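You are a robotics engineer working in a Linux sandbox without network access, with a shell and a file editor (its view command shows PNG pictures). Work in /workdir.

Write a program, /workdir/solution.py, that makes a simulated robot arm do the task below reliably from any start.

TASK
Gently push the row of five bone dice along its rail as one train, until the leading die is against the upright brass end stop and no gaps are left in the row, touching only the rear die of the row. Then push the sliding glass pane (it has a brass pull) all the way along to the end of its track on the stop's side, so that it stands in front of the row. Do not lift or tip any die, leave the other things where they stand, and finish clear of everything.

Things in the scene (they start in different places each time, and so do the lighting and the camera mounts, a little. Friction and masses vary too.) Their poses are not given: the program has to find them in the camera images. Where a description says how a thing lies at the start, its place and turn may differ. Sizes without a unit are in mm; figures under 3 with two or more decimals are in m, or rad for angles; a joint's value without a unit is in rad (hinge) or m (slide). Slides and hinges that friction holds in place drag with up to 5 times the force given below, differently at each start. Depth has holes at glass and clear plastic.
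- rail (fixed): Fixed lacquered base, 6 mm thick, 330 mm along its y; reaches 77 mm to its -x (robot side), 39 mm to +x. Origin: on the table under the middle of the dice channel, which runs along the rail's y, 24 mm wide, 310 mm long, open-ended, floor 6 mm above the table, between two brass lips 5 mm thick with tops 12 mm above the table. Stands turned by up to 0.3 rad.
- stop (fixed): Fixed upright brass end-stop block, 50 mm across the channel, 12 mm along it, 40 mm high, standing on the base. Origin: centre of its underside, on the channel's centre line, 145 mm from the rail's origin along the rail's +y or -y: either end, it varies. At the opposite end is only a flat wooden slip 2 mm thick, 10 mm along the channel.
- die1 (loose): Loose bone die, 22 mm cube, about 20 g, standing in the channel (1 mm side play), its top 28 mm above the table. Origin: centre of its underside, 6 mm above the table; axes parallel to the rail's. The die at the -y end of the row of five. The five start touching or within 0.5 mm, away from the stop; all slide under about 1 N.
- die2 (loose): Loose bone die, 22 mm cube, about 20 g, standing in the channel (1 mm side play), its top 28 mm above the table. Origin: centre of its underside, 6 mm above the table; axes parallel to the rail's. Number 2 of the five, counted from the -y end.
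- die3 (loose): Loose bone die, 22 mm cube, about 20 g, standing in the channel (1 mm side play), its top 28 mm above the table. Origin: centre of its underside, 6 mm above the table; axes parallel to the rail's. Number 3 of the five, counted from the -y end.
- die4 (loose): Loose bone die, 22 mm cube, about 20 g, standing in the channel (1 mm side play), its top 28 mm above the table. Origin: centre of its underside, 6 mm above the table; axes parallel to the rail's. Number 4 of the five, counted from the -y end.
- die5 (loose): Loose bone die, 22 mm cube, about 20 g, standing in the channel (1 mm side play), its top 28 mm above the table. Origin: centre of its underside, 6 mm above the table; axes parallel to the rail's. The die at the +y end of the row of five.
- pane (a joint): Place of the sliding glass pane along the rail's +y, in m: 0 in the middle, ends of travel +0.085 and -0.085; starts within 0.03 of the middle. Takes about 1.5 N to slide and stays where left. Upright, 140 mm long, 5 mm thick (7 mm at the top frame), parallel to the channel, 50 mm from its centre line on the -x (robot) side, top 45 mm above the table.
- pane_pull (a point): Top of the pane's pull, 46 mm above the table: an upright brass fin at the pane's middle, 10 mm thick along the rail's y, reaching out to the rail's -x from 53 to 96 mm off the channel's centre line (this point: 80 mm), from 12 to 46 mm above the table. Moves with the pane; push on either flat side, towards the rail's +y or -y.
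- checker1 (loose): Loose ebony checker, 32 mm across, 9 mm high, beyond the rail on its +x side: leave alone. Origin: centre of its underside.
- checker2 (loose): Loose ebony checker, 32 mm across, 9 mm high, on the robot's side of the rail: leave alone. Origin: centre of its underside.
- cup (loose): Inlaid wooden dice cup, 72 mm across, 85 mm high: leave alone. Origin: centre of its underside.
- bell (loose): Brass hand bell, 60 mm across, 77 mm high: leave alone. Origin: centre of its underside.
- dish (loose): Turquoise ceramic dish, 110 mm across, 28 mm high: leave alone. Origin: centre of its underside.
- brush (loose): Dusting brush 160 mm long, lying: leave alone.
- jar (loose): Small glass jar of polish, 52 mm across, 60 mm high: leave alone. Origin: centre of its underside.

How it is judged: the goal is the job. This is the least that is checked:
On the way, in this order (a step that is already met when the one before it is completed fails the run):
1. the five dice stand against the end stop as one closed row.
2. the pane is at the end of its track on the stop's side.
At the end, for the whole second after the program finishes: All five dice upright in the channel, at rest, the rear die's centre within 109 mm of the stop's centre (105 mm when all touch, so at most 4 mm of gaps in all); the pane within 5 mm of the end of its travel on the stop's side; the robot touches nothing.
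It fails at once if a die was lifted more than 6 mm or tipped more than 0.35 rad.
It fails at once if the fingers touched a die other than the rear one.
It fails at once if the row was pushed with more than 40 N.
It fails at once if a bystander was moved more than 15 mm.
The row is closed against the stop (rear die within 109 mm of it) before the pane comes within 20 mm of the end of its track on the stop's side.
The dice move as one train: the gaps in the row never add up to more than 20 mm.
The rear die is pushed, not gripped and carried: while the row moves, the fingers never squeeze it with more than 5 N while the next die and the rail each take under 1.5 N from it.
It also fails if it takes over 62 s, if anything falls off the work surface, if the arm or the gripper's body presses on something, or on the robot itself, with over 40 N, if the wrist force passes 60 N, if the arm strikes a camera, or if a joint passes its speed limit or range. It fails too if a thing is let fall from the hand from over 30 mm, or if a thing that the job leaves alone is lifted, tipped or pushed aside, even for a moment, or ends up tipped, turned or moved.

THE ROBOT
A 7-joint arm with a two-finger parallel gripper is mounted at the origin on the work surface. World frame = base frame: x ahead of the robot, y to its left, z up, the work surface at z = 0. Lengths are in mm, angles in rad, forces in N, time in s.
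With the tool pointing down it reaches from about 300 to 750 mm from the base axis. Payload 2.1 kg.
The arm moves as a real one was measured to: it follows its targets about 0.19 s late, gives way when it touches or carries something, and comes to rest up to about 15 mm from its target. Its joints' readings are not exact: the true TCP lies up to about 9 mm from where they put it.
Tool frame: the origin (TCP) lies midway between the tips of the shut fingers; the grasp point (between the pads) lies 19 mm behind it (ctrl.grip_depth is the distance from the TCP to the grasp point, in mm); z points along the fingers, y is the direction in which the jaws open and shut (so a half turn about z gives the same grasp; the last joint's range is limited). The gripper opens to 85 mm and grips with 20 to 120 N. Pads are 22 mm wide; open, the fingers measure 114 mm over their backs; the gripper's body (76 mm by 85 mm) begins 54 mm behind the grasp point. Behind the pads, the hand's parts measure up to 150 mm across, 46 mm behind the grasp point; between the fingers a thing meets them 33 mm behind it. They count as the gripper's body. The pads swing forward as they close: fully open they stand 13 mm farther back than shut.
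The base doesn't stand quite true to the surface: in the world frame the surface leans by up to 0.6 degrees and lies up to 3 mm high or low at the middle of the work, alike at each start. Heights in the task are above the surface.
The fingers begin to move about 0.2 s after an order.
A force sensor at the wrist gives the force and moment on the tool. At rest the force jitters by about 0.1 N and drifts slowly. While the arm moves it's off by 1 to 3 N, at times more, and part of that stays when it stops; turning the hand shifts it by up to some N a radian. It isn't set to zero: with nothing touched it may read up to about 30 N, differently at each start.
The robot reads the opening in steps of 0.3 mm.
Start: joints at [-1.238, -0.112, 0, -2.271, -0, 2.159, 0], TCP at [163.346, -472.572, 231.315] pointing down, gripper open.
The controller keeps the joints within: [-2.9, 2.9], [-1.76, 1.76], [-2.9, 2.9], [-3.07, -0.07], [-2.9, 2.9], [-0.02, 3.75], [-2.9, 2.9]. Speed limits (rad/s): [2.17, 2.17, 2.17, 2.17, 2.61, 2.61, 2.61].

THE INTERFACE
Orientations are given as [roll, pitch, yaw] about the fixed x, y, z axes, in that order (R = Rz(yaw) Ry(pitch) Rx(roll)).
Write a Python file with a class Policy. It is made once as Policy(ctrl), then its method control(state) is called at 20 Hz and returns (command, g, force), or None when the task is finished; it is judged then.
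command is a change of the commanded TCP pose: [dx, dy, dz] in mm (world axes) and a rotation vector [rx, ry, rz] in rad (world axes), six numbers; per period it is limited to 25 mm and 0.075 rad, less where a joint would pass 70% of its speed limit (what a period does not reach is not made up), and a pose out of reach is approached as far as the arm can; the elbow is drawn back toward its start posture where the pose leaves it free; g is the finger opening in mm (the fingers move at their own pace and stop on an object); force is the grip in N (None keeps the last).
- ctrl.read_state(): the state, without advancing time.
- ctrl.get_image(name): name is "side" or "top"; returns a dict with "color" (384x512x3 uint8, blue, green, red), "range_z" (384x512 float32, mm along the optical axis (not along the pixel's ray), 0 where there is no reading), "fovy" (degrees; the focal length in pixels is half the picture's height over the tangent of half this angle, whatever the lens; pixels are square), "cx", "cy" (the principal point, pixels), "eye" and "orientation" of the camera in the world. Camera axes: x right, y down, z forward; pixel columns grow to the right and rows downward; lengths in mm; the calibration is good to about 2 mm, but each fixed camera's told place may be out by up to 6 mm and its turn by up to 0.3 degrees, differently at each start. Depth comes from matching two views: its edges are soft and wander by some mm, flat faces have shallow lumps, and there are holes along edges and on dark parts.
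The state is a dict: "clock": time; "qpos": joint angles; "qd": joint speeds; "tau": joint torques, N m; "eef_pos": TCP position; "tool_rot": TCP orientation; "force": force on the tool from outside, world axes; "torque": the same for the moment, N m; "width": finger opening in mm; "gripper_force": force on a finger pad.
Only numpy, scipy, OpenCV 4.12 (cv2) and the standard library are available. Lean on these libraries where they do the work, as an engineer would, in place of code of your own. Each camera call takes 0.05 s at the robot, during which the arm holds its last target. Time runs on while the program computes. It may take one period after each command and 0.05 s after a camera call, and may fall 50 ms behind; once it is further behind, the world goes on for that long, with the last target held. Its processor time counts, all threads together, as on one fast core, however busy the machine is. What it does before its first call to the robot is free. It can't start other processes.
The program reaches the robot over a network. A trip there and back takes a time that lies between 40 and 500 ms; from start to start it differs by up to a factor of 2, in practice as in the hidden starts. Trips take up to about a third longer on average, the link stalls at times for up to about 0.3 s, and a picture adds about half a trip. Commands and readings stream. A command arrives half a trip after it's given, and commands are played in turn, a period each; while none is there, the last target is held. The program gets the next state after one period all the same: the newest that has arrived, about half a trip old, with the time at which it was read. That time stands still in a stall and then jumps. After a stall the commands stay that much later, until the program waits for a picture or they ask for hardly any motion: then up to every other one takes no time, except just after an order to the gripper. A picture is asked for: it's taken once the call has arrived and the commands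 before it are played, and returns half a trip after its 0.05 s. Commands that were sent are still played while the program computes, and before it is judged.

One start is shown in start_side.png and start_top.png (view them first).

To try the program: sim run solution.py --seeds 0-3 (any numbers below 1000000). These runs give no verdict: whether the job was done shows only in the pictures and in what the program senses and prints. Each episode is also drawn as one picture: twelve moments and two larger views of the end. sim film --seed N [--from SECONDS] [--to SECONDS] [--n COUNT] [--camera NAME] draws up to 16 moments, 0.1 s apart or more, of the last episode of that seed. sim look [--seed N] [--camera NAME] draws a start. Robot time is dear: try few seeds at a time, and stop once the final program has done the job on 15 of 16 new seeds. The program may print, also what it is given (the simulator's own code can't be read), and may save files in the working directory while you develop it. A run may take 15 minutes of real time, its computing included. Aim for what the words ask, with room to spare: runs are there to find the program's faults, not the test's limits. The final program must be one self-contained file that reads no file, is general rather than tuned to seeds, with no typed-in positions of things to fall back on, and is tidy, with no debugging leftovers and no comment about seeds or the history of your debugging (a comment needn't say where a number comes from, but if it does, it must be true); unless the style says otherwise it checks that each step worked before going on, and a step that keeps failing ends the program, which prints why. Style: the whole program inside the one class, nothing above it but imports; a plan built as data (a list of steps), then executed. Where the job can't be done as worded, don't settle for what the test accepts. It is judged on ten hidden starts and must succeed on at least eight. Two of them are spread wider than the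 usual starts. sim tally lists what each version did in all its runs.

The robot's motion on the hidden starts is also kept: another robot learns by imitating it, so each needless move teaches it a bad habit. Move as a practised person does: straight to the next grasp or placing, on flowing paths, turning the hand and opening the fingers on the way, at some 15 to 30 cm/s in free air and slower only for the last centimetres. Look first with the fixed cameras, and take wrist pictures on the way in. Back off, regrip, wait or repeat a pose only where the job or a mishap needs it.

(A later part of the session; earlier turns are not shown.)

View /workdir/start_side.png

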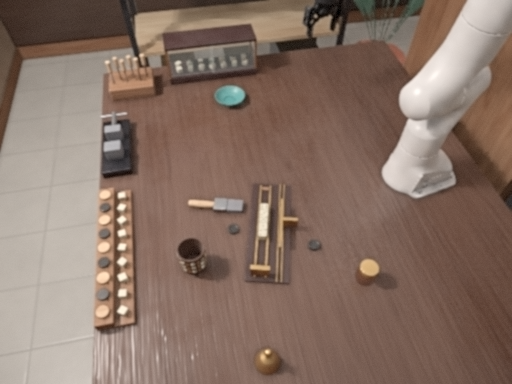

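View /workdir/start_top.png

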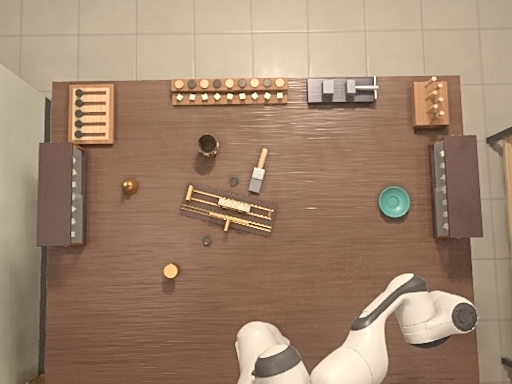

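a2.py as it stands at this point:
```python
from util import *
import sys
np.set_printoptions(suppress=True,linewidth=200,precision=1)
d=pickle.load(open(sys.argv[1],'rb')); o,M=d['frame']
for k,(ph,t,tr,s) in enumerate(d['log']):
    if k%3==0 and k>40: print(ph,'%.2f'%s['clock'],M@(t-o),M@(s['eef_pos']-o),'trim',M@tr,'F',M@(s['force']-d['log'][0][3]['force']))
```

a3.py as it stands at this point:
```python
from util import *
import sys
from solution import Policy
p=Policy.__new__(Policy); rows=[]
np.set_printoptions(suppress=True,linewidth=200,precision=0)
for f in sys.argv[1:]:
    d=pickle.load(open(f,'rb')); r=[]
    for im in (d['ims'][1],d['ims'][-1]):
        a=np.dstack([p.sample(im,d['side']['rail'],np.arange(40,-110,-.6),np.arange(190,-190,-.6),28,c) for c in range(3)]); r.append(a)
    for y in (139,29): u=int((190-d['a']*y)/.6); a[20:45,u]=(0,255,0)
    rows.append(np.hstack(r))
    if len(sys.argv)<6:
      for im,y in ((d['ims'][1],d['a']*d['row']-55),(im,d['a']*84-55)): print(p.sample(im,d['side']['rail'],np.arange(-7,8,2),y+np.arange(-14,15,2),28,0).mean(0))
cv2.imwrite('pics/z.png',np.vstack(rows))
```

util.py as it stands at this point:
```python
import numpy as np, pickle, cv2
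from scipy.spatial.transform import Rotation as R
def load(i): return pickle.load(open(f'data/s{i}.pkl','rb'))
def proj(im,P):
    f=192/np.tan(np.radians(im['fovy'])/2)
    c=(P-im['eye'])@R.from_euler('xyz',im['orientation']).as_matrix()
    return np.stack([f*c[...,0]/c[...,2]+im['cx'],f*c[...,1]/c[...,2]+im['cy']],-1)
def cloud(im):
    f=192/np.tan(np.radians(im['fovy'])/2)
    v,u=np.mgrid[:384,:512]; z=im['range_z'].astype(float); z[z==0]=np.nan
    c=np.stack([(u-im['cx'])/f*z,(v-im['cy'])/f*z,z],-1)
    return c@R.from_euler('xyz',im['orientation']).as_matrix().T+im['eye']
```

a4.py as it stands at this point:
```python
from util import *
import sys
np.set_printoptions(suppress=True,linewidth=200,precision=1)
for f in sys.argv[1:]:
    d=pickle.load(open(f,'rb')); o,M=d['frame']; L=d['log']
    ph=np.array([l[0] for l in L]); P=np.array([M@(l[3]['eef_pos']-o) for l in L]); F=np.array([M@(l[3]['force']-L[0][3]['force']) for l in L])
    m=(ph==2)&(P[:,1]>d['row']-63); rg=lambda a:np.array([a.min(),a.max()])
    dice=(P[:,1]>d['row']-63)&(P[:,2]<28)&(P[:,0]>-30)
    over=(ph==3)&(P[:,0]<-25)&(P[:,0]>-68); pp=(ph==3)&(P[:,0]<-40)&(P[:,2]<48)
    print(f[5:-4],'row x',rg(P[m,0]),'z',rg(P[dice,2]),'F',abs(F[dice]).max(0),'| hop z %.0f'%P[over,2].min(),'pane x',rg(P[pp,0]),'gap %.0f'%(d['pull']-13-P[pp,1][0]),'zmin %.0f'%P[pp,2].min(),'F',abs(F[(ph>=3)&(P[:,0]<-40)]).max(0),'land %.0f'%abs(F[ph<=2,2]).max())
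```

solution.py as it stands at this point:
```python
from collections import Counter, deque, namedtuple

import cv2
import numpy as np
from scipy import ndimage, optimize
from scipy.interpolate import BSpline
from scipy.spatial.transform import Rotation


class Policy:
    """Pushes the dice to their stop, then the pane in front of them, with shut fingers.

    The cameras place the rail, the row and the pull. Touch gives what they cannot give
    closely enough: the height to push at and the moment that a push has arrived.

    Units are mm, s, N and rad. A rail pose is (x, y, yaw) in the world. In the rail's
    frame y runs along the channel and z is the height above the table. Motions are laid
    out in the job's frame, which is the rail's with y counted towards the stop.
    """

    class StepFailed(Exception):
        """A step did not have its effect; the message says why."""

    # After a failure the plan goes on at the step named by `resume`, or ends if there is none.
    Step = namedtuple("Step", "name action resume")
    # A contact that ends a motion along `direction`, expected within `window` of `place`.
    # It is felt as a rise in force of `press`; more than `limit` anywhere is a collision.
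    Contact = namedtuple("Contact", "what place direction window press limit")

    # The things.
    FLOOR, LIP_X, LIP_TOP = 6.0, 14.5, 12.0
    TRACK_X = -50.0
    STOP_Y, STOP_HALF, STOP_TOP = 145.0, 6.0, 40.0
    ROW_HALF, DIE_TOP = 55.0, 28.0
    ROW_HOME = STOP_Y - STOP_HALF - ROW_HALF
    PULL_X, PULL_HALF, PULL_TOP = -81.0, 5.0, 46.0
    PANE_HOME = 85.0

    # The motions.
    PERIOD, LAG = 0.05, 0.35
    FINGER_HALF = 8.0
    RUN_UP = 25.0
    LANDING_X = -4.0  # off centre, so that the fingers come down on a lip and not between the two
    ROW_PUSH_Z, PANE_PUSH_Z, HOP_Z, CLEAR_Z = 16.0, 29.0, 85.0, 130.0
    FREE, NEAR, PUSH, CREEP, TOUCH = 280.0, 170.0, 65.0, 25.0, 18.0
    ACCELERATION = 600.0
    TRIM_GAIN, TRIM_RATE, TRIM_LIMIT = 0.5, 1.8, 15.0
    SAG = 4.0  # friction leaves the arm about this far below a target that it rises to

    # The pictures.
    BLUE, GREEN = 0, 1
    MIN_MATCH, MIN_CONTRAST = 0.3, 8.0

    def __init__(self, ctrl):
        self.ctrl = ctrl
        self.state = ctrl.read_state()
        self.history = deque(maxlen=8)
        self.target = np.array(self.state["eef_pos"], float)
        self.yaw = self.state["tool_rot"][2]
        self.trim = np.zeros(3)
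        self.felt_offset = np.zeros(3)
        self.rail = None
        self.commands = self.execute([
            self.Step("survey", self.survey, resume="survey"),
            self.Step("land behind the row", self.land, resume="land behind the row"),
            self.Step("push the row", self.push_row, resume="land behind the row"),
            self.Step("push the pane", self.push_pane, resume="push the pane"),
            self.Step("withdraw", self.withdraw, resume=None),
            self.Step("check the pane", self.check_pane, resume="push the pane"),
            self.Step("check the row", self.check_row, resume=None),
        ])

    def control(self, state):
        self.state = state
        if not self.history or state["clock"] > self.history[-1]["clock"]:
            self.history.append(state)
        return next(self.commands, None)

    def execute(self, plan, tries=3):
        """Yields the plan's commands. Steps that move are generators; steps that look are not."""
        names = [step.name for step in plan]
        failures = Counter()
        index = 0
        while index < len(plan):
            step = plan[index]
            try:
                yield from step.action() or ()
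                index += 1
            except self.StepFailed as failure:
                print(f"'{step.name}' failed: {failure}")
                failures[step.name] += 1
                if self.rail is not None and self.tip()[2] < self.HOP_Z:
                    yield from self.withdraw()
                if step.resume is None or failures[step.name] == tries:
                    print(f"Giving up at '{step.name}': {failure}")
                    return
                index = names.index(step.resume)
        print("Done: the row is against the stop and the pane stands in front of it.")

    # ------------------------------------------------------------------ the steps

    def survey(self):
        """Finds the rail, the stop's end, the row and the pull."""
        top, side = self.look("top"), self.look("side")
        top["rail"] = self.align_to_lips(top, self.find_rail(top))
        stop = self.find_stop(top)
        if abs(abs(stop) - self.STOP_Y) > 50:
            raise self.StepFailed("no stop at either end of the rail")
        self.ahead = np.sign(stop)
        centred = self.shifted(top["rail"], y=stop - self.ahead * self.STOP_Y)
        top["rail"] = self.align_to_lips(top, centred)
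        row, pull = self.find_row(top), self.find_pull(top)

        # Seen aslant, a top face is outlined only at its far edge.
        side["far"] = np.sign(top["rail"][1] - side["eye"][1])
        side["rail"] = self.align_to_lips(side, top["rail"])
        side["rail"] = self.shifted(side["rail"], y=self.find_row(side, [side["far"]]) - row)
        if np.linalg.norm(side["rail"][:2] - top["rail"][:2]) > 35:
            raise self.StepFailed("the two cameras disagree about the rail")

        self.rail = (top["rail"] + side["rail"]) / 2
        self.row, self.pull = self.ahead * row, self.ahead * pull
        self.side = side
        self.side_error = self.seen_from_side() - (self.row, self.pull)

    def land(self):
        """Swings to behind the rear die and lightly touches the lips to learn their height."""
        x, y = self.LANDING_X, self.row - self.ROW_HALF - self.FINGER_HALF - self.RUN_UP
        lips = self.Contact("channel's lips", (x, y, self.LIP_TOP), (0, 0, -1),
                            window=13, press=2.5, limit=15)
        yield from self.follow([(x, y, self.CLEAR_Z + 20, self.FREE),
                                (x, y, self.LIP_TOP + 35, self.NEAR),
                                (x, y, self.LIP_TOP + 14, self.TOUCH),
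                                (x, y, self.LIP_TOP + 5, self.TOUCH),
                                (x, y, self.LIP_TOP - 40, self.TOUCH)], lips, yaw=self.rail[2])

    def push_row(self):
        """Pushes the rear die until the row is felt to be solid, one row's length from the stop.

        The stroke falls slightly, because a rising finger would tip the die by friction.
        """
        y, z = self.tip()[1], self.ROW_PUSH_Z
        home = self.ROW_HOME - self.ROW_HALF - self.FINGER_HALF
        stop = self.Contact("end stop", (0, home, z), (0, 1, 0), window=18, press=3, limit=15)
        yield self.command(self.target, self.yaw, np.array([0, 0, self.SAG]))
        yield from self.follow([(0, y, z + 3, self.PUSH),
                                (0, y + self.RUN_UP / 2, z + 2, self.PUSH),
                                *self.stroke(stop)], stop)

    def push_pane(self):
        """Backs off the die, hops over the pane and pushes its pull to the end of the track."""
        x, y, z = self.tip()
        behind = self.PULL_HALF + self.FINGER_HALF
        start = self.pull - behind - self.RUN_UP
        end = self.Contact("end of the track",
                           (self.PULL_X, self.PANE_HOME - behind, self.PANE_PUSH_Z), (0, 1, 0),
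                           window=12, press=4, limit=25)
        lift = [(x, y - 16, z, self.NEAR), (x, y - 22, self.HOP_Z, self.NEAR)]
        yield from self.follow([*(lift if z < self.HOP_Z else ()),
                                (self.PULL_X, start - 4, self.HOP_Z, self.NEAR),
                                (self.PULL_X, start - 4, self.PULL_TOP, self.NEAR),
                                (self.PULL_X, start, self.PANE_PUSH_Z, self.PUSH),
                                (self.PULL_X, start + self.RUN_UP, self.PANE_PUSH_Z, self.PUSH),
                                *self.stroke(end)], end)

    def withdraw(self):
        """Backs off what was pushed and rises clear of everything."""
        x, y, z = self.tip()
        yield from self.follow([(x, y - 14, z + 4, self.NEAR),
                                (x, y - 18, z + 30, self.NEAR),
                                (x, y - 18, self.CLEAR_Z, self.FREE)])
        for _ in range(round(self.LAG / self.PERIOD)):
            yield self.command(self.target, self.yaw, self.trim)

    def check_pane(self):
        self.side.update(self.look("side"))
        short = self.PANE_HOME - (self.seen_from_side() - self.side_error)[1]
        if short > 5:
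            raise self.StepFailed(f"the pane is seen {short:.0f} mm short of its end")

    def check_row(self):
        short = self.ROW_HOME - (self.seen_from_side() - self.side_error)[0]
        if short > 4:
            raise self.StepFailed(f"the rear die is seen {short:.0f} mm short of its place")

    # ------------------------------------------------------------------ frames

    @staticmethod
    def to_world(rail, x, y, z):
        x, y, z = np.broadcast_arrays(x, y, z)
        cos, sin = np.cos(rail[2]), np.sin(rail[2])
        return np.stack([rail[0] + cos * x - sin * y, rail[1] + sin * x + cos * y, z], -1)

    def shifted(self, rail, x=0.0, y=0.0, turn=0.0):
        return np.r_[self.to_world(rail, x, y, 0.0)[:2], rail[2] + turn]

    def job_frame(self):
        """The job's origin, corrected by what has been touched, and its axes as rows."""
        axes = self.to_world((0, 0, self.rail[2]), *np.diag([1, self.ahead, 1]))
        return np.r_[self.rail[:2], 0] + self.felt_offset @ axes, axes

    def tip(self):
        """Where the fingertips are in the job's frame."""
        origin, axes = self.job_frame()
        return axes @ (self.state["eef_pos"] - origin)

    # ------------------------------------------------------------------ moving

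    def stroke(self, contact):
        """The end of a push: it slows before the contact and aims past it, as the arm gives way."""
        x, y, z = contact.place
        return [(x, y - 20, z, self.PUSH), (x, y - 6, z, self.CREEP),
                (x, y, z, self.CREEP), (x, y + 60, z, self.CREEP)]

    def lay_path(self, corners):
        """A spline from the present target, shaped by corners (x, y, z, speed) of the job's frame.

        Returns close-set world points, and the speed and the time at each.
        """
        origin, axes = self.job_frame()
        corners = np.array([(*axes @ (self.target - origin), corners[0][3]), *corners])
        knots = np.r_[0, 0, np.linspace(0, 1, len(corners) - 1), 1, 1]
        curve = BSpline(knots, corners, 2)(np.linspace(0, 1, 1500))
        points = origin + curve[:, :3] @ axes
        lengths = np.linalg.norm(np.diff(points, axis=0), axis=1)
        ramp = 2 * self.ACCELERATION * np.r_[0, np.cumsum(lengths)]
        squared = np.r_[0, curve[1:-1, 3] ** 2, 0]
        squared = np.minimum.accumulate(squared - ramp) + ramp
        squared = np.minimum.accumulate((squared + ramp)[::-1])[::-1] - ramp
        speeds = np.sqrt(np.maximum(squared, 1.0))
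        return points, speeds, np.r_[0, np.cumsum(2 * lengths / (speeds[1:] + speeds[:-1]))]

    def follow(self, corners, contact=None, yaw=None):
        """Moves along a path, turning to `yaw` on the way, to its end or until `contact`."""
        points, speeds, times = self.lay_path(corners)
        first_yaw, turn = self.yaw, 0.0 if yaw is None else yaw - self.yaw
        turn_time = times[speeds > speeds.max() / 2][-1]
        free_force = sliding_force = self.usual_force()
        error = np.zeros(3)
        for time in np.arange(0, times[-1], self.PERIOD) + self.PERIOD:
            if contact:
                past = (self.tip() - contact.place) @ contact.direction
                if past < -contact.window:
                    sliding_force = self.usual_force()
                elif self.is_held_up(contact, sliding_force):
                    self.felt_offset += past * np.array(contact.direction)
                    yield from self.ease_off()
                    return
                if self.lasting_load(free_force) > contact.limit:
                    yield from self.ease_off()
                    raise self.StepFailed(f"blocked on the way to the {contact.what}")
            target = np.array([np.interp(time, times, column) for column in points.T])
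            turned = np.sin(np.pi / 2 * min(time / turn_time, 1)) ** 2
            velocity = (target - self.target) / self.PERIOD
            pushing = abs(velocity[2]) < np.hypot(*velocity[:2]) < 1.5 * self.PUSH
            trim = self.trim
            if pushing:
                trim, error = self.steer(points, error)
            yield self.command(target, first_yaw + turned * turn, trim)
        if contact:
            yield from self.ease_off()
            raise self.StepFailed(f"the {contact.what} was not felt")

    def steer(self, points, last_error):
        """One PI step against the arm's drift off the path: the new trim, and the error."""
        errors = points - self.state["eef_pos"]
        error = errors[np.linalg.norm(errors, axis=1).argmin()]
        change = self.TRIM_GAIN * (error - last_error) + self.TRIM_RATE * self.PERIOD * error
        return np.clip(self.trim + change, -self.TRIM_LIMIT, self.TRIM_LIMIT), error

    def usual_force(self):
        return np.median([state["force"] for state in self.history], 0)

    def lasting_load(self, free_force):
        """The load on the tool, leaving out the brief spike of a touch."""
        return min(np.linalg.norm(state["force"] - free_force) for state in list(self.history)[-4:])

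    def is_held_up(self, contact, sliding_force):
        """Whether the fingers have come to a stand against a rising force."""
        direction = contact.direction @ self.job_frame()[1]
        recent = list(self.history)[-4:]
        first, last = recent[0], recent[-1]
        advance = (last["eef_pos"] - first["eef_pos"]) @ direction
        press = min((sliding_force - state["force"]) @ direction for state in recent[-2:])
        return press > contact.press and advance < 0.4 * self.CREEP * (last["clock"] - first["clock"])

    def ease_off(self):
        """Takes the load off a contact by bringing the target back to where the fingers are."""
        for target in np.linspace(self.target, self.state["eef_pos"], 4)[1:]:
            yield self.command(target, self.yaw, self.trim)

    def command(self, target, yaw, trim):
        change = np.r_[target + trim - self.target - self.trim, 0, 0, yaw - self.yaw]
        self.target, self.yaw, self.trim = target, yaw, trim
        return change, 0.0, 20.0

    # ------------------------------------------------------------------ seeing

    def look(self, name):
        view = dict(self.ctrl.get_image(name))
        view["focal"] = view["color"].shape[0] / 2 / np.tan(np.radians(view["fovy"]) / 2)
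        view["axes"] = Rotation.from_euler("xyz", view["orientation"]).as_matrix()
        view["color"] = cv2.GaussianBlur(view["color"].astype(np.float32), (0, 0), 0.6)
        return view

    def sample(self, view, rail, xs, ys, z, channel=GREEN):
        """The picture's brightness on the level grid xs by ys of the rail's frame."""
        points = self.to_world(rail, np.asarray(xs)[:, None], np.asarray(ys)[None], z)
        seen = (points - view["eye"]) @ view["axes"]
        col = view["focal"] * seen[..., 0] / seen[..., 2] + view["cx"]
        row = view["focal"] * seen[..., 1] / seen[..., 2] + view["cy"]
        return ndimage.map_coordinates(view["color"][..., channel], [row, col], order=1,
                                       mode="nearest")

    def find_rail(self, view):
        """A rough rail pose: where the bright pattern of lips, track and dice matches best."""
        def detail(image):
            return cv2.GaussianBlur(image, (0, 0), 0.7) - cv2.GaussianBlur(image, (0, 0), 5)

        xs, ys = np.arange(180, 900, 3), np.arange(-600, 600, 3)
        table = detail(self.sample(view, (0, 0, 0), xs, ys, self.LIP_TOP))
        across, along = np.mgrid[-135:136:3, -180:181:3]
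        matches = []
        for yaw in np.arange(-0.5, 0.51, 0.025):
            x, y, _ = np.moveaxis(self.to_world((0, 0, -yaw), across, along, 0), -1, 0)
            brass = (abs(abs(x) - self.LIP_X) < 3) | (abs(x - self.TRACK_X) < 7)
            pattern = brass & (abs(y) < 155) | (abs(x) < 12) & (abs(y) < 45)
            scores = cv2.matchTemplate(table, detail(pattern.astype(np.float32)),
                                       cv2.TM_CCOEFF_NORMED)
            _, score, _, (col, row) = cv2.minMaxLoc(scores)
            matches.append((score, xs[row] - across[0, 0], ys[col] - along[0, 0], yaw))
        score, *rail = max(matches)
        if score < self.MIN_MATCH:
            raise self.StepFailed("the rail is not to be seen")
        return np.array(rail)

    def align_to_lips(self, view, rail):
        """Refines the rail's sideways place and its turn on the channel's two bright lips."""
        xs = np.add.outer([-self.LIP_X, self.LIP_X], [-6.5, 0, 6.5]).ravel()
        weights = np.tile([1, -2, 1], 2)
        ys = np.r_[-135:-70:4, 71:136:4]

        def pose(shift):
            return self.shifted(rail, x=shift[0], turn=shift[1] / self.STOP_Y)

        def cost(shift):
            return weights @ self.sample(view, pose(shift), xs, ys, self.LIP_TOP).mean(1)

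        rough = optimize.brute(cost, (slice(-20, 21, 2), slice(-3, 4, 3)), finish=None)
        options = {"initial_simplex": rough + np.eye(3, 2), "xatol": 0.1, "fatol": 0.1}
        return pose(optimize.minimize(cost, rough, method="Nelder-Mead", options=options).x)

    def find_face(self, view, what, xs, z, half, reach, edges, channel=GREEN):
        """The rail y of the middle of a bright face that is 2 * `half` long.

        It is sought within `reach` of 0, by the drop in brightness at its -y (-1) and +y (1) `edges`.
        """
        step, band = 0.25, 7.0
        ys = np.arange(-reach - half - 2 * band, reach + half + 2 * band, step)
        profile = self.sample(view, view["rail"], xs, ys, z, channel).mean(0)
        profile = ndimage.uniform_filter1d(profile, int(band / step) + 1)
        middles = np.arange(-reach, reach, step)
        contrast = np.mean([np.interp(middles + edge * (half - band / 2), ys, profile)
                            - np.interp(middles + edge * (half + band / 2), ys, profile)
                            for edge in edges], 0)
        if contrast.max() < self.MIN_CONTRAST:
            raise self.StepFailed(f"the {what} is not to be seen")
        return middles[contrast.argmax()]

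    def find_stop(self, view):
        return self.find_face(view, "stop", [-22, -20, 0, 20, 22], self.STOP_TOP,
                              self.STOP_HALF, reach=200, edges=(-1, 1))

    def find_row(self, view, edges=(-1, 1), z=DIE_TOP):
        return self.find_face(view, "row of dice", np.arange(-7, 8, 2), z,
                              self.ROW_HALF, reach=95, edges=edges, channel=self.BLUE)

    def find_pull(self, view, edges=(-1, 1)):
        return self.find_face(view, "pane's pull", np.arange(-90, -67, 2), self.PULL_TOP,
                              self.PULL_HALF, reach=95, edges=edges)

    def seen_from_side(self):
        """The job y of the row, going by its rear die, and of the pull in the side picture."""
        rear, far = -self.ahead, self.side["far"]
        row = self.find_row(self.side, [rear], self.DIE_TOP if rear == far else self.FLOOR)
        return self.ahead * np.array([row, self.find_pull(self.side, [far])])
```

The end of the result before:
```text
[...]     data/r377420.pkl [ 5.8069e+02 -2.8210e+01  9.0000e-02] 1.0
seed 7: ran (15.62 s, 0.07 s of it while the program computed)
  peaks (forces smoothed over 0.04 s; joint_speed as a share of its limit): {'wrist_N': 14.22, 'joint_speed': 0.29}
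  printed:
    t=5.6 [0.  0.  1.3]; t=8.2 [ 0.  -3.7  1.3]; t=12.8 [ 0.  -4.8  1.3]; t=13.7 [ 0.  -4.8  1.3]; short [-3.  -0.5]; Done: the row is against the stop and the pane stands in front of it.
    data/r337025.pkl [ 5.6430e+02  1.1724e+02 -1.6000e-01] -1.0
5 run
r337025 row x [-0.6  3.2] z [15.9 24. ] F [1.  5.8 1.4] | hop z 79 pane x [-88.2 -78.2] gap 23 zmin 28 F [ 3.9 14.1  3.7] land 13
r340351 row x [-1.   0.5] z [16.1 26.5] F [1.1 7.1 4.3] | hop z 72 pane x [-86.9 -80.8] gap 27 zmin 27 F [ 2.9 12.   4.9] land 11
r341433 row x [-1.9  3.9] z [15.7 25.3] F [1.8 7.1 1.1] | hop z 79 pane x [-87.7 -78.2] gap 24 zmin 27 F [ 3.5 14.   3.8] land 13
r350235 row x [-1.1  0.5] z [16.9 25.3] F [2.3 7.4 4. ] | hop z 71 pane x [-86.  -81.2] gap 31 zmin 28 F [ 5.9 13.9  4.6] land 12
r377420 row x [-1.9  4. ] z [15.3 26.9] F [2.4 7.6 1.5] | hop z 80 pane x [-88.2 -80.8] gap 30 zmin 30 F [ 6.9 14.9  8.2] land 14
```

```bash
cd /workdir; for f in 340351 377420 341433; do python3 a2.py data/r$f.pkl | grep -B2 -A6 '^2 '; echo; done;  python3 a2.py data/r377420.pkl | tail -24
```

```text
1 4.67 [  -4.  -112.8    4.6] [ -11.6 -110.    12.4] trim [-0. -0. -0.] F [ 0.5 -0.9 -0. ]
1 4.83 [  -8.9 -110.9    9.2] [ -11.4 -110.    12. ] trim [-0. -0. -0.] F [-4.3 -1.9  9.8]
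2 4.97 [ -10.7 -110.    12.4] [ -11.4 -110.    12. ] trim [-0.  0.  4.] F [-4.2 -1.3  9.8]
2 5.12 [  -3.3 -108.7   16.9] [ -11.4 -110.    12.2] trim [0.  0.  3.9] F [-0.1 -1.9  2.5]
2 5.28 [   0.  -100.6   18.3] [ -11.4 -109.6   12.3] trim [ 0.1 -0.2  3.8] F [ 0.6 -1.4  0.1]
2 5.42 [ -0.  -90.9  18. ] [  -7.5 -107.1   14.3] trim [ 0.2 -1.9  4.1] F [ 0.2 -1.2 -0.5]
2 5.58 [  0.  -81.2  17.7] [  -2.2 -100.8   16.9] trim [ 1.8 -0.8  5. ] F [ 1.2 -1.2  0.2]
2 5.72 [  0.  -71.4  17.5] [ -1.1 -92.   17.4] trim [ 1.5 -0.9  4.9] F [ 0.3 -1.5 -0.3]
2 5.88 [  0.  -61.7  17.2] [  0.  -82.4  17.9] trim [ 1.1 -0.9  4.5] F [ 0.5 -1.4 -0.1]
2 6.03 [  0.  -51.9  17. ] [  0.  -73.5  18. ] trim [ 1.  -0.9  4.2] F [ 0.7 -1.2  0. ]
2 6.17 [ -0.  -42.2  16.8] [ -0.4 -64.5  17.9] trim [ 1.3 -0.8  4. ] F [ 0.2 -1.5  0.3]
2 6.33 [ -0.  -32.5  16.6] [ -0.7 -54.8  18.1] trim [ 1.7 -0.8  3.5] F [ 0.1 -1.6 -0.5]
2 6.47 [  0.  -23.   16.4] [ -1.  -44.7  18.5] trim [ 2.1 -0.9  2.9] F [ 1.1 -1.  -0.7]
2 6.62 [  0.  -13.8  16.2] [ -1.  -34.9  19.1] trim [ 2.3 -0.9  1.9] F [ 0.9 -1.2 -0.1]
2 6.78 [ 0.  -5.1 16.1] [ -1.  -25.5  19.7] trim [ 2.6 -0.9  0.7] F [ 0.3 -1.6 -0.1]
2 6.92 [-0.   2.5 16. ] [ -0.9 -16.5  19.3] trim [ 2.8 -0.9 -0. ] F [ 0.4 -1.7 -0.1]
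2 7.08 [-0.   8.2 16. ] [-0.9 -8.  18. ] trim [ 3.1 -0.9 -0.1] F [ 0.3 -1.3  0.8]
2 7.22 [ 0.  12.3 16. ] [-0.  -0.3 17.5] trim [ 2.7 -0.9 -0.3] F [ 0.3 -1.   0.4]
2 7.38 [-0. 16. 16.] [ 0.5  5.5 17.4] trim [ 2.3 -0.9 -0.7] F [-0.1 -1.3  1.5]
2 7.53 [-0.  19.8 16. ] [ 0.5  9.5 17.4] trim [ 2.2 -0.9 -1.1] F [-0.1 -1.6  1.1]
2 7.67 [-0.  23.5 16. ] [ 0.5 12.7 17.4] trim [ 2.1 -0.9 -1.4] F [ 0.4 -1.1  1.2]
2 7.83 [-0.  27.3 16. ] [ 0.4 16.3 17.3] trim [ 2.  -0.9 -1.8] F [ 0.3 -2.   1.5]
2 7.97 [-0. 31. 16.] [ 0.2 20.2 16.6] trim [ 2.  -0.9 -1.7] F [ 1.  -1.2  0.6]
2 8.12 [-0.  34.8 16. ] [ 0.3 20.9 16.5] trim [ 1.9 -0.9 -1.7] F [ 0.5 -4.5  2. ]
2 8.27 [ 0.1 31.8 16.2] [ 0.3 21.  16.5] trim [ 1.8 -0.9 -1.8] F [ 0.1 -5.6  2. ]
3 8.43 [ 0.3 20.2 16.5] [ 0.3 21.2 16.6] trim [ 1.8 -1.  -1.9] F [-0.  -7.1  2.5]
3 8.57 [ 0.3 10.5 21.8] [ 0.3 20.7 16.5] trim [ 1.8 -0.9 -1.9] F [-0.3 -3.1  1.8]
3 8.72 [ 0.3  2.9 43.8] [ 0.2 20.2 16.1] trim [ 1.8 -0.9 -1.9] F [ 0.3 -0.8 -0. ]
3 8.88 [-3.3 -2.1 68.2] [ 1.2 15.9 16.5] trim [ 1.8 -0.9 -1.9] F [ 0.2 -0.6 -0.6]
3 9.03 [-19.5 -15.3  81.9] [ 2.8  8.3 26.5] trim [ 1.8 -0.9 -1.9] F [ 0.3 -0.7 -1.7]
3 9.18 [-39.6 -30.6  85. ] [ 4.2  3.3 50.1] trim [ 1.8 -0.9 -1.9] F [ 1.8 -1.   0.1]

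1 4.48 [ -4.  -62.9  -0.3] [-11.6 -63.1  12. ] trim [-0. -0.  0.] F [-2.7 -0.1  4. ]
1 4.63 [-11.6 -63.1  12. ] [-11.6 -63.1  11.9] trim [-0. -0.  0.] F [-5.7  0.7  9.5]
2 4.78 [ -8.9 -63.   13.6] [-11.6 -63.1  11.9] trim [ 0.  -0.   4.1] F [-5.9  0.7 10.9]
2 4.92 [ -1.1 -60.1  18.1] [-11.6 -63.1  11.9] trim [ 0.1 -0.   4.1] F [-5.8  0.8 10.8]
2 5.08 [ -0.  -50.6  18.1] [-11.6 -63.1  12.1] trim [ 0.1 -0.   4. ] F [-2.4  0.4  2.2]
2 5.23 [ -0.  -40.9  17.7] [-11.6 -63.1  12.3] trim [0.1 0.  3.9] F [-1.5 -0.3 -0.3]
2 5.38 [  0.  -31.1  17.3] [ -8.6 -63.1  14.1] trim [0.2 0.1 3.8] F [-1.1 -0.4 -0.1]
2 5.53 [ -0.  -21.4  17. ] [ -2.7 -57.5  16.8] trim [ 1.7 -0.6  5. ] F [-0.9 -0.5  0.8]
2 5.68 [  0.  -11.7  16.7] [ -0.2 -47.4  16.7] trim [ 0.8 -0.2  5.1] F [-1.3 -0.2  0.4]
2 5.83 [ 0.  -2.2 16.4] [  1.8 -37.9  16.5] trim [-0.5 -0.2  5.3] F [-1.7 -0.8  0.3]
2 5.98 [-0.   6.8 16.1] [  3.1 -29.2  16.1] trim [-1.9 -0.2  5.7] F [-1.4 -0.1  0.1]
2 6.13 [-0.  14.6 16. ] [  4.  -19.8  15.7] trim [-3.4 -0.2  6.1] F [-1.  -0.5  0.7]
2 6.28 [ 0.  20.2 16. ] [ 3.3 -9.6 15.3] trim [-4.  -0.2  6.4] F [-1.  -0.3  1.1]
2 6.42 [-0.  24.4 16. ] [ 1.9 -0.4 15.4] trim [-4.  -0.2  6.5] F [-1.   0.1  0.2]
2 6.58 [-0.  28.1 16. ] [ 0.1  8.5 16. ] trim [-3.3 -0.2  6.3] F [-0.6 -0.5  0. ]
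2 6.72 [ 0.  31.9 16. ] [-1.1 14.9 16.7] trim [-2.5 -0.2  5.8] F [-0.3  0.2  0.1]
2 6.88 [-0.  35.6 16. ] [-1.9 19.4 17.1] trim [-1.6 -0.2  5.2] F [-0.6 -3.4  0.5]
2 7.03 [ 0.  39.4 16. ] [-1.8 19.4 17.6] trim [-1.1 -0.2  4.6] F [-1.  -2.5  0.3]
2 7.18 [-0.5 34.4 16.5] [-1.6 19.6 17.6] trim [-0.9 -0.2  4.3] F [-0.9 -4.2  0.5]
3 7.33 [-1.6 18.8 17.6] [-1.3 19.8 17.6] trim [-1.1 -0.3  4.3] F [-0.9 -5.5  1. ]
3 7.48 [-1.4  9.1 22.8] [-1.1 19.9 17.5] trim [-1.3 -0.5  4.3] F [-1.1 -7.3  1.1]
3 7.63 [-1.3  1.5 44.8] [-1.1 19.4 17.4] trim [-1.3 -0.5  4.3] F [-0.7 -3.7  0.5]
3 7.78 [-5.4 -1.8 69.4] [-1.4 18.4 17.4] trim [-1.3 -0.5  4.3] F [-1.   0.3  0. ]
3 7.92 [-25.1  -7.7  83.3] [-1.6 14.4 17.8] trim [-1.3 -0.5  4.3] F [-0.9  0.2 -0.4]
3 8.08 [-49.8 -13.6  84.7] [ 1.   4.5 26.9] trim [-1.3 -0.5  4.3] F [-1.  -0.9 -1.3]

1 5.38 [ -4.  -77.7   0.6] [-10.6 -71.4  12.1] trim [-0.  0.  0.] F [ 0.3 -0.2  1.8]
1 5.54 [ -8.2 -73.6   7.9] [-10.3 -71.6  12. ] trim [-0.  0.  0.] F [-3.4  1.5  9.9]
2 5.67 [ -9.7 -71.6  12.4] [-10.4 -71.6  11.9] trim [ 0. -0.  4.] F [-3.4  1.4 11.2]
2 5.83 [ -2.5 -70.   17.2] [-10.4 -71.7  11.9] trim [0. 0. 4.] F [-3.9  1.5 12.8]
2 5.98 [  0.  -61.5  18.3] [-10.4 -71.6  12.1] trim [0. 0. 4.] F [-1.8  0.3  6.4]
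2 6.14 [  0.  -51.7  17.8] [-10.3 -71.2  12.2] trim [ 0.1 -0.2  3.9] F [ 1.  -0.5  0.1]
2 6.29 [ -0.  -42.   17.5] [ -8.5 -68.5  13.1] trim [ 0.1 -2.1  4.1] F [0.3 0.1 0.2]
2 6.43 [  0.  -32.2  17.1] [ -3.7 -63.6  15.5] trim [ 2.4 -1.3  5.9] F [ 0.6 -0.2 -0.4]
2 6.58 [  0.  -22.5  16.8] [ -0.9 -55.4  16.2] trim [ 1.4 -1.3  5.8] F [ 1.  -0.6 -0.1]
2 6.73 [ -0.  -12.8  16.5] [  1.1 -47.   15.9] trim [ 0.2 -1.3  6.3] F [ 0.9 -0.7  0.2]
2 6.88 [ 0.  -3.5 16.3] [  2.7 -40.   15.8] trim [-1.1 -1.3  6.7] F [ 1.1 -0.6 -0.1]
2 7.03 [ 0.   5.1 16.1] [  3.9 -30.5  16.1] trim [-2.7 -1.2  6.7] F [ 0.9 -0.2  0.1]
2 7.18 [-0.  12.2 16. ] [  3.2 -20.   16.2] trim [-3.3 -1.3  6.6] F [ 1.4  0.1 -0.1]
2 7.33 [ 0.  17.1 16. ] [ 1.7 -9.9 16.5] trim [-3.2 -1.3  6.4] F [ 1.6 -0.3  0.1]
2 7.48 [-0. 21. 16.] [-0.2 -0.7 16.8] trim [-2.4 -1.3  6. ] F [0.6 0.1 0. ]
2 7.64 [-0.  24.7 16. ] [-1.5  7.6 17.1] trim [-1.4 -1.3  5.5] F [ 0.9 -0.5  0.2]
2 7.78 [ 0.  28.5 16. ] [-1.9 13.4 17.2] trim [-0.7 -1.3  5.2] F [ 1.5  0.2 -0.2]
2 7.93 [-0.  32.2 16. ] [-1.8 17.6 17.1] trim [-0.3 -1.3  4.9] F [ 1.3 -0.8 -0. ]
2 8.08 [ 0. 36. 16.] [-1.4 21.1 17. ] trim [-0.1 -1.3  4.6] F [ 1.1 -0.2 -0.4]
2 8.24 [ 0.  39.7 16. ] [-0.8 21.6 17.2] trim [-0.1 -1.3  4.3] F [ 1.3 -2.9 -0.1]
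2 8.39 [-0.4 28.2 16.8] [-0.4 21.8 17.3] trim [-0.1 -1.3  4.1] F [ 1.1 -4.6  0.1]
3 8.54 [-0.5 18.7 17.6] [ 0.  22.  17.4] trim [-0.5 -1.5  4. ] F [ 1.  -6.   0.2]
3 8.68 [-0.2  7.9 28.4] [ 0.2 22.2 17.4] trim [-0.7 -1.6  4. ] F [ 1.  -7.1  0.4]
3 8.84 [-0.1  2.8 53. ] [ 0.1 21.6 17.4] trim [-0.7 -1.6  4. ] F [ 0.9 -1.8 -0.2]
3 8.98 [-8.4 -5.3 74.9] [-0.  20.5 17.4] trim [-0.7 -1.6  4. ] F [ 1.2  0.7 -0.1]
3 9.13 [-26.9 -19.9  83.8] [ 0.3 15.8 18.9] trim [-0.7 -1.6  4. ] F [ 0.9  0.9 -0.2]
3 9.29 [-47.2 -35.2  84.9] [ 2.8  6.9 31.9] trim [-0.7 -1.6  4. ] F [ 1.5  0.1 -1. ]

3 9.43 [-81.   40.3  29. ] [-85.4   3.2  33. ] trim [5.6 1.6 1.4] F [-0.6 -0.5 -0.1]
3 9.58 [-81.   49.4  29. ] [-84.1  11.1  33. ] trim [5.8 1.6 0.4] F [-4.6 -4.4  2.9]
3 9.73 [-81.   57.4  29. ] [-84.   12.8  32.9] trim [ 6.6  1.6 -0.6] F [-5.6 -5.5  2.9]
3 9.88 [-81.  63.  29.] [-83.6  19.9  32.5] trim [ 7.1  1.6 -1.4] F [-5.  -5.1  3.2]
3 10.03 [-81.   67.1  29. ] [-83.   30.2  32.1] trim [ 7.4  1.6 -2.1] F [-4.5 -5.   3.3]
3 10.18 [-81.   70.9  29. ] [-82.5  39.2  31.8] trim [ 7.7  1.7 -2.7] F [-4.5 -5.2  3.5]
3 10.33 [-81.   74.6  29. ] [-82.2  46.7  31.5] trim [ 7.9  1.7 -3.3] F [-4.8 -5.1  3.1]
3 10.47 [-81.   78.4  29. ] [-82.1  51.1  31.4] trim [ 8.1  1.7 -3.9] F [-4.4 -4.6  3.5]
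3 10.63 [-81.   82.1  29. ] [-81.9  54.9  31.3] trim [ 8.3  1.7 -4.4] F [-4.6 -5.3  3.7]
3 10.78 [-81.   85.9  29. ] [-81.7  58.5  31.1] trim [ 8.4  1.7 -4.9] F [-4.4 -5.4  3.5]
3 10.93 [-81.   89.6  29. ] [-81.6  62.2  30.9] trim [ 8.5  1.7 -5.4] F [-4.7 -5.3  3.7]
3 11.08 [-81.   93.4  29. ] [-81.3  66.1  30.6] trim [ 8.4  1.6 -5.7] F [-4.  -5.4  3.9]
3 11.22 [-81.   97.1  29. ] [-81.   69.7  30.3] trim [ 8.3  1.6 -5.9] F [-3.5 -5.3  4. ]
3 11.38 [-81.  100.9  29. ] [-80.8  71.9  30.1] trim [ 8.2  1.6 -6.1] F [-4.6 -7.7  5.6]
3 11.53 [-81.  104.6  29. ] [-80.8  72.   30.1] trim [ 8.1  1.7 -6.4] F [-5.1 -9.9  6. ]
3 11.68 [-80.8  72.   30. ] [-80.8  72.1  30.1] trim [ 8.1  1.7 -6.4] F [ -5.7 -12.    6.4]
4 11.82 [-80.8  65.7  32.7] [-80.8  72.2  30.1] trim [ 8.1  1.5 -6.4] F [ -6.2 -13.6   7.2]
4 11.98 [-80.8  55.9  49.5] [-80.8  72.1  30.1] trim [ 8.1  1.5 -6.4] F [ -6.9 -12.6   8.2]
4 12.12 [-80.8  54.6  77. ] [-80.6  71.3  29.8] trim [ 8.1  1.5 -6.4] F [-1.9 -1.4  1. ]
4 12.22 [-80.8  54.2 107. ] [-79.6  71.1  28.5] trim [ 8.1  1.5 -6.4] F [-1.2 -0.1  0.3]
4 12.43 [-80.8  54.2 125.2] [-77.   63.8  29.8] trim [ 8.1  1.5 -6.4] F [-1.1  0.2 -0.7]
4 12.58 [-80.8  54.2 130. ] [-71.7  55.8  43.6] trim [ 8.1  1.5 -6.4] F [-0.8 -1.2 -1.4]
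4 12.73 [-80.8  54.2 130. ] [-68.4  53.3  72. ] trim [ 8.1  1.5 -6.4] F [-2.  -0.2 -0.3]
4 12.88 [-80.8  54.2 130. ] [-67.2  52.6 102.3] trim [ 8.1  1.5 -6.4] F [-1.7  0.2  1.6]
```

```bash
cd /workdir; cat > ed.py <<'E'
s=open('solution.py').read()
def r(a,b):
    global s
    assert s.count(a)==1,a
    s=s.replace(a,b)
r("FINGER_HALF = 8.0","FINGER_HALF = 11.0")
r('''        for target in np.linspace(self.target, self.state["eef_pos"], 4)[1:]:
            yield self.command(target, self.yaw, self.trim)''','''        for target in np.linspace(self.target + self.trim, self.state["eef_pos"], 4)[1:]:
            yield self.command(target, self.yaw, np.zeros(3))''')
r("(x, y - 16, z, self.NEAR), (x, y - 22,","(x, y - 22, z, self.NEAR), (x, y - 27,")
r('''(x, y - 14, z + 4, self.NEAR),
                                (x, y - 18, z + 30, self.NEAR),
                                (x, y - 18,''','''(x - 4, y - 14, z + 4, self.NEAR),
                                (x - 6, y - 18, z + 30, self.NEAR),
                                (x - 6, y - 18,''')
r('''        contrast = np.mean([np.interp(middles + edge * (half - band / 2), ys, profile)
                            - np.interp(middles + edge * (half + band / 2), ys, profile)
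                            for edge in edges], 0)
''','''        drops = [np.interp(middles + edge * (half - band / 2), ys, profile)
                 - np.interp(middles + edge * (half + band / 2), ys, profile) for edge in edges]
        contrast = np.maximum(drops, 0).prod(0) ** (1 / len(edges))
''')
r('''        It is sought within `reach` of 0, by the drop in brightness at its -y (-1) and +y (1) `edges`.''','''        It is sought within `reach` of 0, by the drop in brightness at each of `edges`
        (-1 for its -y edge, 1 for its +y edge).''')
r('''    def command(self, target, yaw, trim):
''','''    def command(self, target, yaw, trim):
        """The order that aims the shut hand at a point of the path plus the trim against drift."""
''')
open('solution.py','w').write(s)
E
python3 ed.py; mv data/r*.pkl old; sed -i "s/dice=(P\[:,1\]>d\['row'\]-63)&/dice=(m|(ph==3)\&(P[:,1]>15))\&/; s/-63/-66/; s/\['pull'\]-13/['pull']-16/" a4.py
cat solution.py wrap.txt > dbg.py; sim run dbg.py --seeds 100-107 | grep -v 'drawn'; python3 a4.py data/r*.pkl; ls pics | grep _10[0-7]
```

```text
seed 100: ran (14.66 s, 0.06 s of it while the program computed)
  peaks (forces smoothed over 0.04 s; joint_speed as a share of its limit): {'wrist_N': 12.05, 'joint_speed': 0.28}
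  printed:
    t=4.4 [0.  0.  2.7]; t=7.5 [0.  0.2 2.7]; t=11.9 [0.  1.8 2.7]; t=12.8 [0.  1.8 2.7]; short [-0.75 -0.5 ]; Done: the row is against the stop and the pane stands in front of it.
    data/r367443.pkl [ 5.7911e+02 -8.7510e+01 -2.7000e-01] 1.0
seed 101: ran (14.18 s, 0.06 s of it while the program computed)
  peaks (forces smoothed over 0.04 s; joint_speed as a share of its limit): {'wrist_N': 11.88, 'joint_speed': 0.27}
  printed:
    t=4.0 [0. 0. 3.]; t=7.0 [ 0.  -1.7  3. ]; t=11.3 [ 0.  -0.7  3. ]; t=12.2 [ 0.  -0.7  3. ]; short [-1.75 -0.75]; Done: the row is against the stop and the pane stands in front of it.
    data/r355147.pkl [ 4.9999e+02 -1.4368e+02  6.0000e-02] 1.0
seed 102: ran (15.37 s, 0.05 s of it while the program computed)
  peaks (forces smoothed over 0.04 s; joint_speed as a share of its limit): {'wrist_N': 14.61, 'joint_speed': 0.28}
  printed:
    t=4.5 [0.  0.  1.9]; t=7.4 [ 0.  -3.1  1.9]; t=12.5 [ 0.  -1.8  1.9]; t=13.4 [ 0.  -1.8  1.9]; short [-0.25 -0.5 ]; Done: the row is against the stop and the pane stands in front of it.
    data/r350296.pkl [ 5.1547e+02  1.9800e+00 -1.2000e-01] 1.0
seed 103: ran (15.35 s, 0.06 s of it while the program computed)
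  peaks (forces smoothed over 0.04 s; joint_speed as a share of its limit): {'wrist_N': 13.54, 'joint_speed': 0.27}
  printed:
    t=4.5 [0. 0. 2.]; t=8.1 [ 0.  10.6  2. ]; t=12.5 [ 0.  10.6  2. ]; t=13.4 [ 0.  10.6  2. ]; short [1.25 1.25]; Done: the row is against the stop and the pane stands in front of it.
    data/r360863.pkl [ 5.5485e+02 -1.6149e+02  2.2000e-01] -1.0
seed 104: ran (15.1 s, 0.05 s of it while the program computed)
  peaks (forces smoothed over 0.04 s; joint_speed as a share of its limit): {'wrist_N': 10.75, 'joint_speed': 0.29}
  printed:
    t=5.4 [0.  0.  1.3]; t=8.4 [ 0.  -1.1  1.3]; t=12.3 [ 0.  -2.1  1.3]; t=13.2 [ 0.  -2.1  1.3]; short [-0.25 -2.25]; Done: the row is against the stop and the pane stands in front of it.
    data/r373798.pkl [ 5.3226e+02  9.4380e+01 -2.2000e-01] -1.0
seed 105: ran (16.07 s, 0.05 s of it while the program computed)
  peaks (forces smoothed over 0.04 s; joint_speed as a share of its limit): {'wrist_N': 14.45, 'joint_speed': 0.32}
  printed:
    t=5.6 [0.  0.  1.1]; t=8.3 [0.  3.1 1.1]; t=13.2 [0.  2.3 1.1]; t=14.1 [0.  2.3 1.1]; short [ 5.25 -0.25]; 'check the row' failed: the rear die is seen 5 mm short of its place
    Giving up at 'check the row': the rear die is seen 5 mm short of its place
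    data/r346133.pkl [492.72 199.84   0.  ] -1.0
seed 106: ran (16.47 s, 0.05 s of it while the program computed)
  peaks (forces smoothed over 0.04 s; joint_speed as a share of its limit): {'wrist_N': 14.83, 'joint_speed': 0.27}
  printed:
    t=5.0 [0.  0.  1.6]; t=8.6 [ 0.  -0.6  1.6]; t=13.7 [ 0.  -1.   1.6]; t=14.6 [ 0.  -1.   1.6]; short [-1.25  0.  ]; Done: the row is against the stop and the pane stands in front of it.
    data/r347764.pkl [ 5.4617e+02 -7.2380e+01 -2.0000e-02] -1.0
seed 107: ran (15.67 s, 0.05 s of it while the program computed)
  peaks (forces smoothed over 0.04 s; joint_speed as a share of its limit): {'wrist_N': 17.32, 'joint_speed': 0.26}
  printed:
    t=5.2 [0.  0.  1.8]; t=8.0 [ 0.  -2.3  1.8]; t=12.8 [ 0.  -2.6  1.8]; t=13.7 [ 0.  -2.6  1.8]; short [ 1.75 -1.25]; Done: the row is against the stop and the pane stands in front of it.
    data/r343829.pkl [ 5.6248e+02 -6.3870e+01 -2.1000e-01] -1.0
8 run
r343829 row x [-2.4  4.3] z [15.4 17.3] F [1.1 8.6 1.2] | hop z 75 pane x [-86.4 -81.2] gap 26 zmin 29 F [ 5.7 15.1  8. ] land 12
r346133 row x [-0.3  3.9] z [16.1 17. ] F [1.  6.  0.5] | hop z 74 pane x [-86.9 -79.1] gap 23 zmin 27 F [ 3.2 13.8  6.7] land 11
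r347764 row x [-1.1  0.2] z [16.3 18.9] F [2.1 7.4 2.4] | hop z 74 pane x [-87.6 -80.1] gap 25 zmin 28 F [ 4.6 14.4  4.5] land 13
r350296 row x [-1.2  0.6] z [17.1 19.2] F [1.8 6.5 4.4] | hop z 74 pane x [-88.2 -80.6] gap 31 zmin 29 F [ 3.6 13.7  4.7] land 12
r355147 row x [-0.8  4. ] z [15.7 18. ] F [1.4 6.9 1. ] | hop z 76 pane x [-89.2 -76.7] gap 29 zmin 26 F [ 3.3 12.5  5.6] land 9
r360863 row x [-1.   0.6] z [15.3 20.9] F [0.9 7.1 2.1] | hop z 74 pane x [-88.7 -79.2] gap 29 zmin 28 F [ 3.5 13.5  5.1] land 13
r367443 row x [-1.5  0.5] z [15.5 19.4] F [0.9 6.1 3.6] | hop z 72 pane x [-87.6 -80.1] gap 30 zmin 29 F [2.4 9.5 3.2] land 14
r373798 row x [-0.5  3.9] z [16.2 17.1] F [0.6 5.6 0.9] | hop z 75 pane x [-87.4 -78.3] gap 24 zmin 26 F [1.8 9.7 2.7] land 11
film_33_100.png
film_33_101.png
film_33_102.png
film_33_103.png
film_33_104.png
film_33_105.png
film_33_106.png
film_33_107.png
```

```bash
cd /workdir; python3 a3.py data/r346133.pkl data/r360863.pkl data/r343829.pkl data/r367443.pkl 2>/dev/null
cat > a5.py <<'E'
from util import *
import glob
from solution import Policy
p=Policy.__new__(Policy)
np.set_printoptions(suppress=True,linewidth=200,precision=0)
for f in glob.glob('old/r*')+glob.glob('data/r*'):
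    d=pickle.load(open(f,'rb'))
    if d['a']>0: continue
    top=dict(d['ims'][0]); p.look=lambda n:dict(d['ims'][n=='side']); p.survey(); print(f)
    for im,y in ((d['ims'][1],-p.row+55),(d['ims'][-1],-29)): print(p.sample(im,p.side['rail'],np.arange(-7,8,2),y+np.arange(12,-34,-2),6,0).mean(0))
E
python3 a5.py
```

View /workdir/pics/z.png

```text
[ 78.  77.  76.  75.  78.  90. 112. 142. 171. 193. 205. 210. 211. 211. 210.]
[119. 114. 108. 103.  99. 100. 107. 119. 134. 149. 160. 169. 175. 179. 182.]
[ 55.  55.  56.  60.  68.  83. 103. 127. 151. 171. 185. 194. 198. 200. 199.]
[ 91.  89.  86.  84.  83.  82.  85.  90.  98. 109. 120. 132. 142. 151. 158.]
[ 61.  61.  62.  64.  72.  81. 103. 126. 147. 169. 180. 187. 190. 189. 188.]
[103.  97.  95.  94.  98. 108. 119. 134. 150. 163. 175. 184. 192. 199. 204.]
[ 77.  76.  77.  79.  88.  99. 118. 142. 164. 183. 198. 204. 209. 209. 208.]
[ 69.  69.  69.  70.  75.  84. 101. 121. 143. 161. 176. 186. 192. 196. 197.]
old/r340351.pkl
[ 78.  78.  82.  92. 109. 128. 146. 158. 166. 172. 178. 185. 192. 198. 201. 203. 204. 206. 207. 206. 205. 203. 201.]
[ 71.  72.  76.  86. 103. 121. 139. 153. 163. 169. 173. 178. 184. 190. 194. 198. 199. 201. 202. 203. 204. 203. 202.]
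old/r341433.pkl
[ 73.  70.  68.  66.  66.  69.  75.  84.  96. 113. 134. 152. 166. 172. 175. 176. 177. 175. 172. 168. 165. 164. 164.]
[ 63.  60.  58.  56.  57.  61.  67.  76.  85.  95. 109. 125. 140. 152. 159. 163. 165. 166. 166. 164. 162. 160. 159.]
old/r337025.pkl
[ 73.  71.  71.  73.  83.  97. 113. 125. 136. 148. 164. 182. 196. 206. 212. 214. 217. 218. 217. 214. 212. 211. 212.]
[ 72.  70.  70.  72.  82.  94. 109. 120. 129. 137. 146. 159. 173. 186. 193. 199. 202. 203. 204. 204. 202. 199. 197.]
old/r351821.pkl
[ 66.  69.  76.  91. 109. 130. 148. 161. 171. 178. 183. 189. 195. 200. 203. 204. 205. 205. 206. 206. 205. 204. 204.]
[ 55.  55.  61.  70.  86. 103. 119. 134. 143. 151. 156. 160. 165. 170. 173. 176. 177. 178. 179. 180. 181. 181. 181.]
old/r357695.pkl
[ 75.  78.  84.  97. 112. 129. 145. 156. 165. 170. 175. 181. 186. 193. 198. 203. 206. 208. 210. 211. 211. 210. 210.]
[ 65.  69.  81.  95. 112. 128. 142. 152. 160. 165. 169. 173. 177. 181. 185. 188. 190. 191. 192. 193. 193. 193. 192.]
data/r373798.pkl
[ 75.  72.  69.  64.  59.  53.  48.  44.  45.  56.  73. 106. 137. 164. 179. 189. 193. 195. 196. 195. 192. 188. 186.]
[ 82.  75.  70.  67.  65.  63.  63.  63.  64.  66.  72.  82.  98. 118. 141. 161. 178. 188. 196. 198. 199. 197. 195.]
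data/r346133.pkl
[ 73.  71.  69.  70.  77.  89. 103. 116. 133. 154. 176. 193. 202. 206. 209. 210. 210. 209. 205. 202. 200. 201. 204.]
[ 65.  63.  62.  64.  74.  89. 106. 121. 133. 145. 158. 172. 183. 191. 195. 197. 199. 199. 197. 195. 191. 189. 188.]
data/r347764.pkl
[ 78.  80.  87.  98. 116. 133. 150. 161. 169. 175. 180. 188. 195. 202. 208. 210. 212. 213. 213. 213. 212. 211. 210.]
[ 67.  69.  72.  83.  95. 110. 126. 138. 147. 154. 159. 163. 168. 172. 176. 180. 182. 184. 185. 185. 185. 184. 183.]
data/r360863.pkl
[ 64.  68.  77.  91. 108. 125. 140. 151. 158. 163. 167. 170. 175. 180. 184. 188. 192. 194. 195. 195. 195. 194. 193.]
[ 66.  73.  84.  98. 114. 128. 139. 148. 154. 159. 163. 167. 172. 177. 183. 187. 190. 193. 193. 193. 192. 190. 188.]
data/r343829.pkl
[ 46.  45.  46.  50.  56.  64.  72.  79.  86.  92. 101. 112. 128. 146. 160. 174. 180. 185. 187. 189. 188. 187. 182.]
[ 62.  59.  58.  59.  64.  70.  78.  85.  91.  97. 104. 110. 123. 137. 152. 167. 179. 189. 196. 201. 204. 205. 205.]
```

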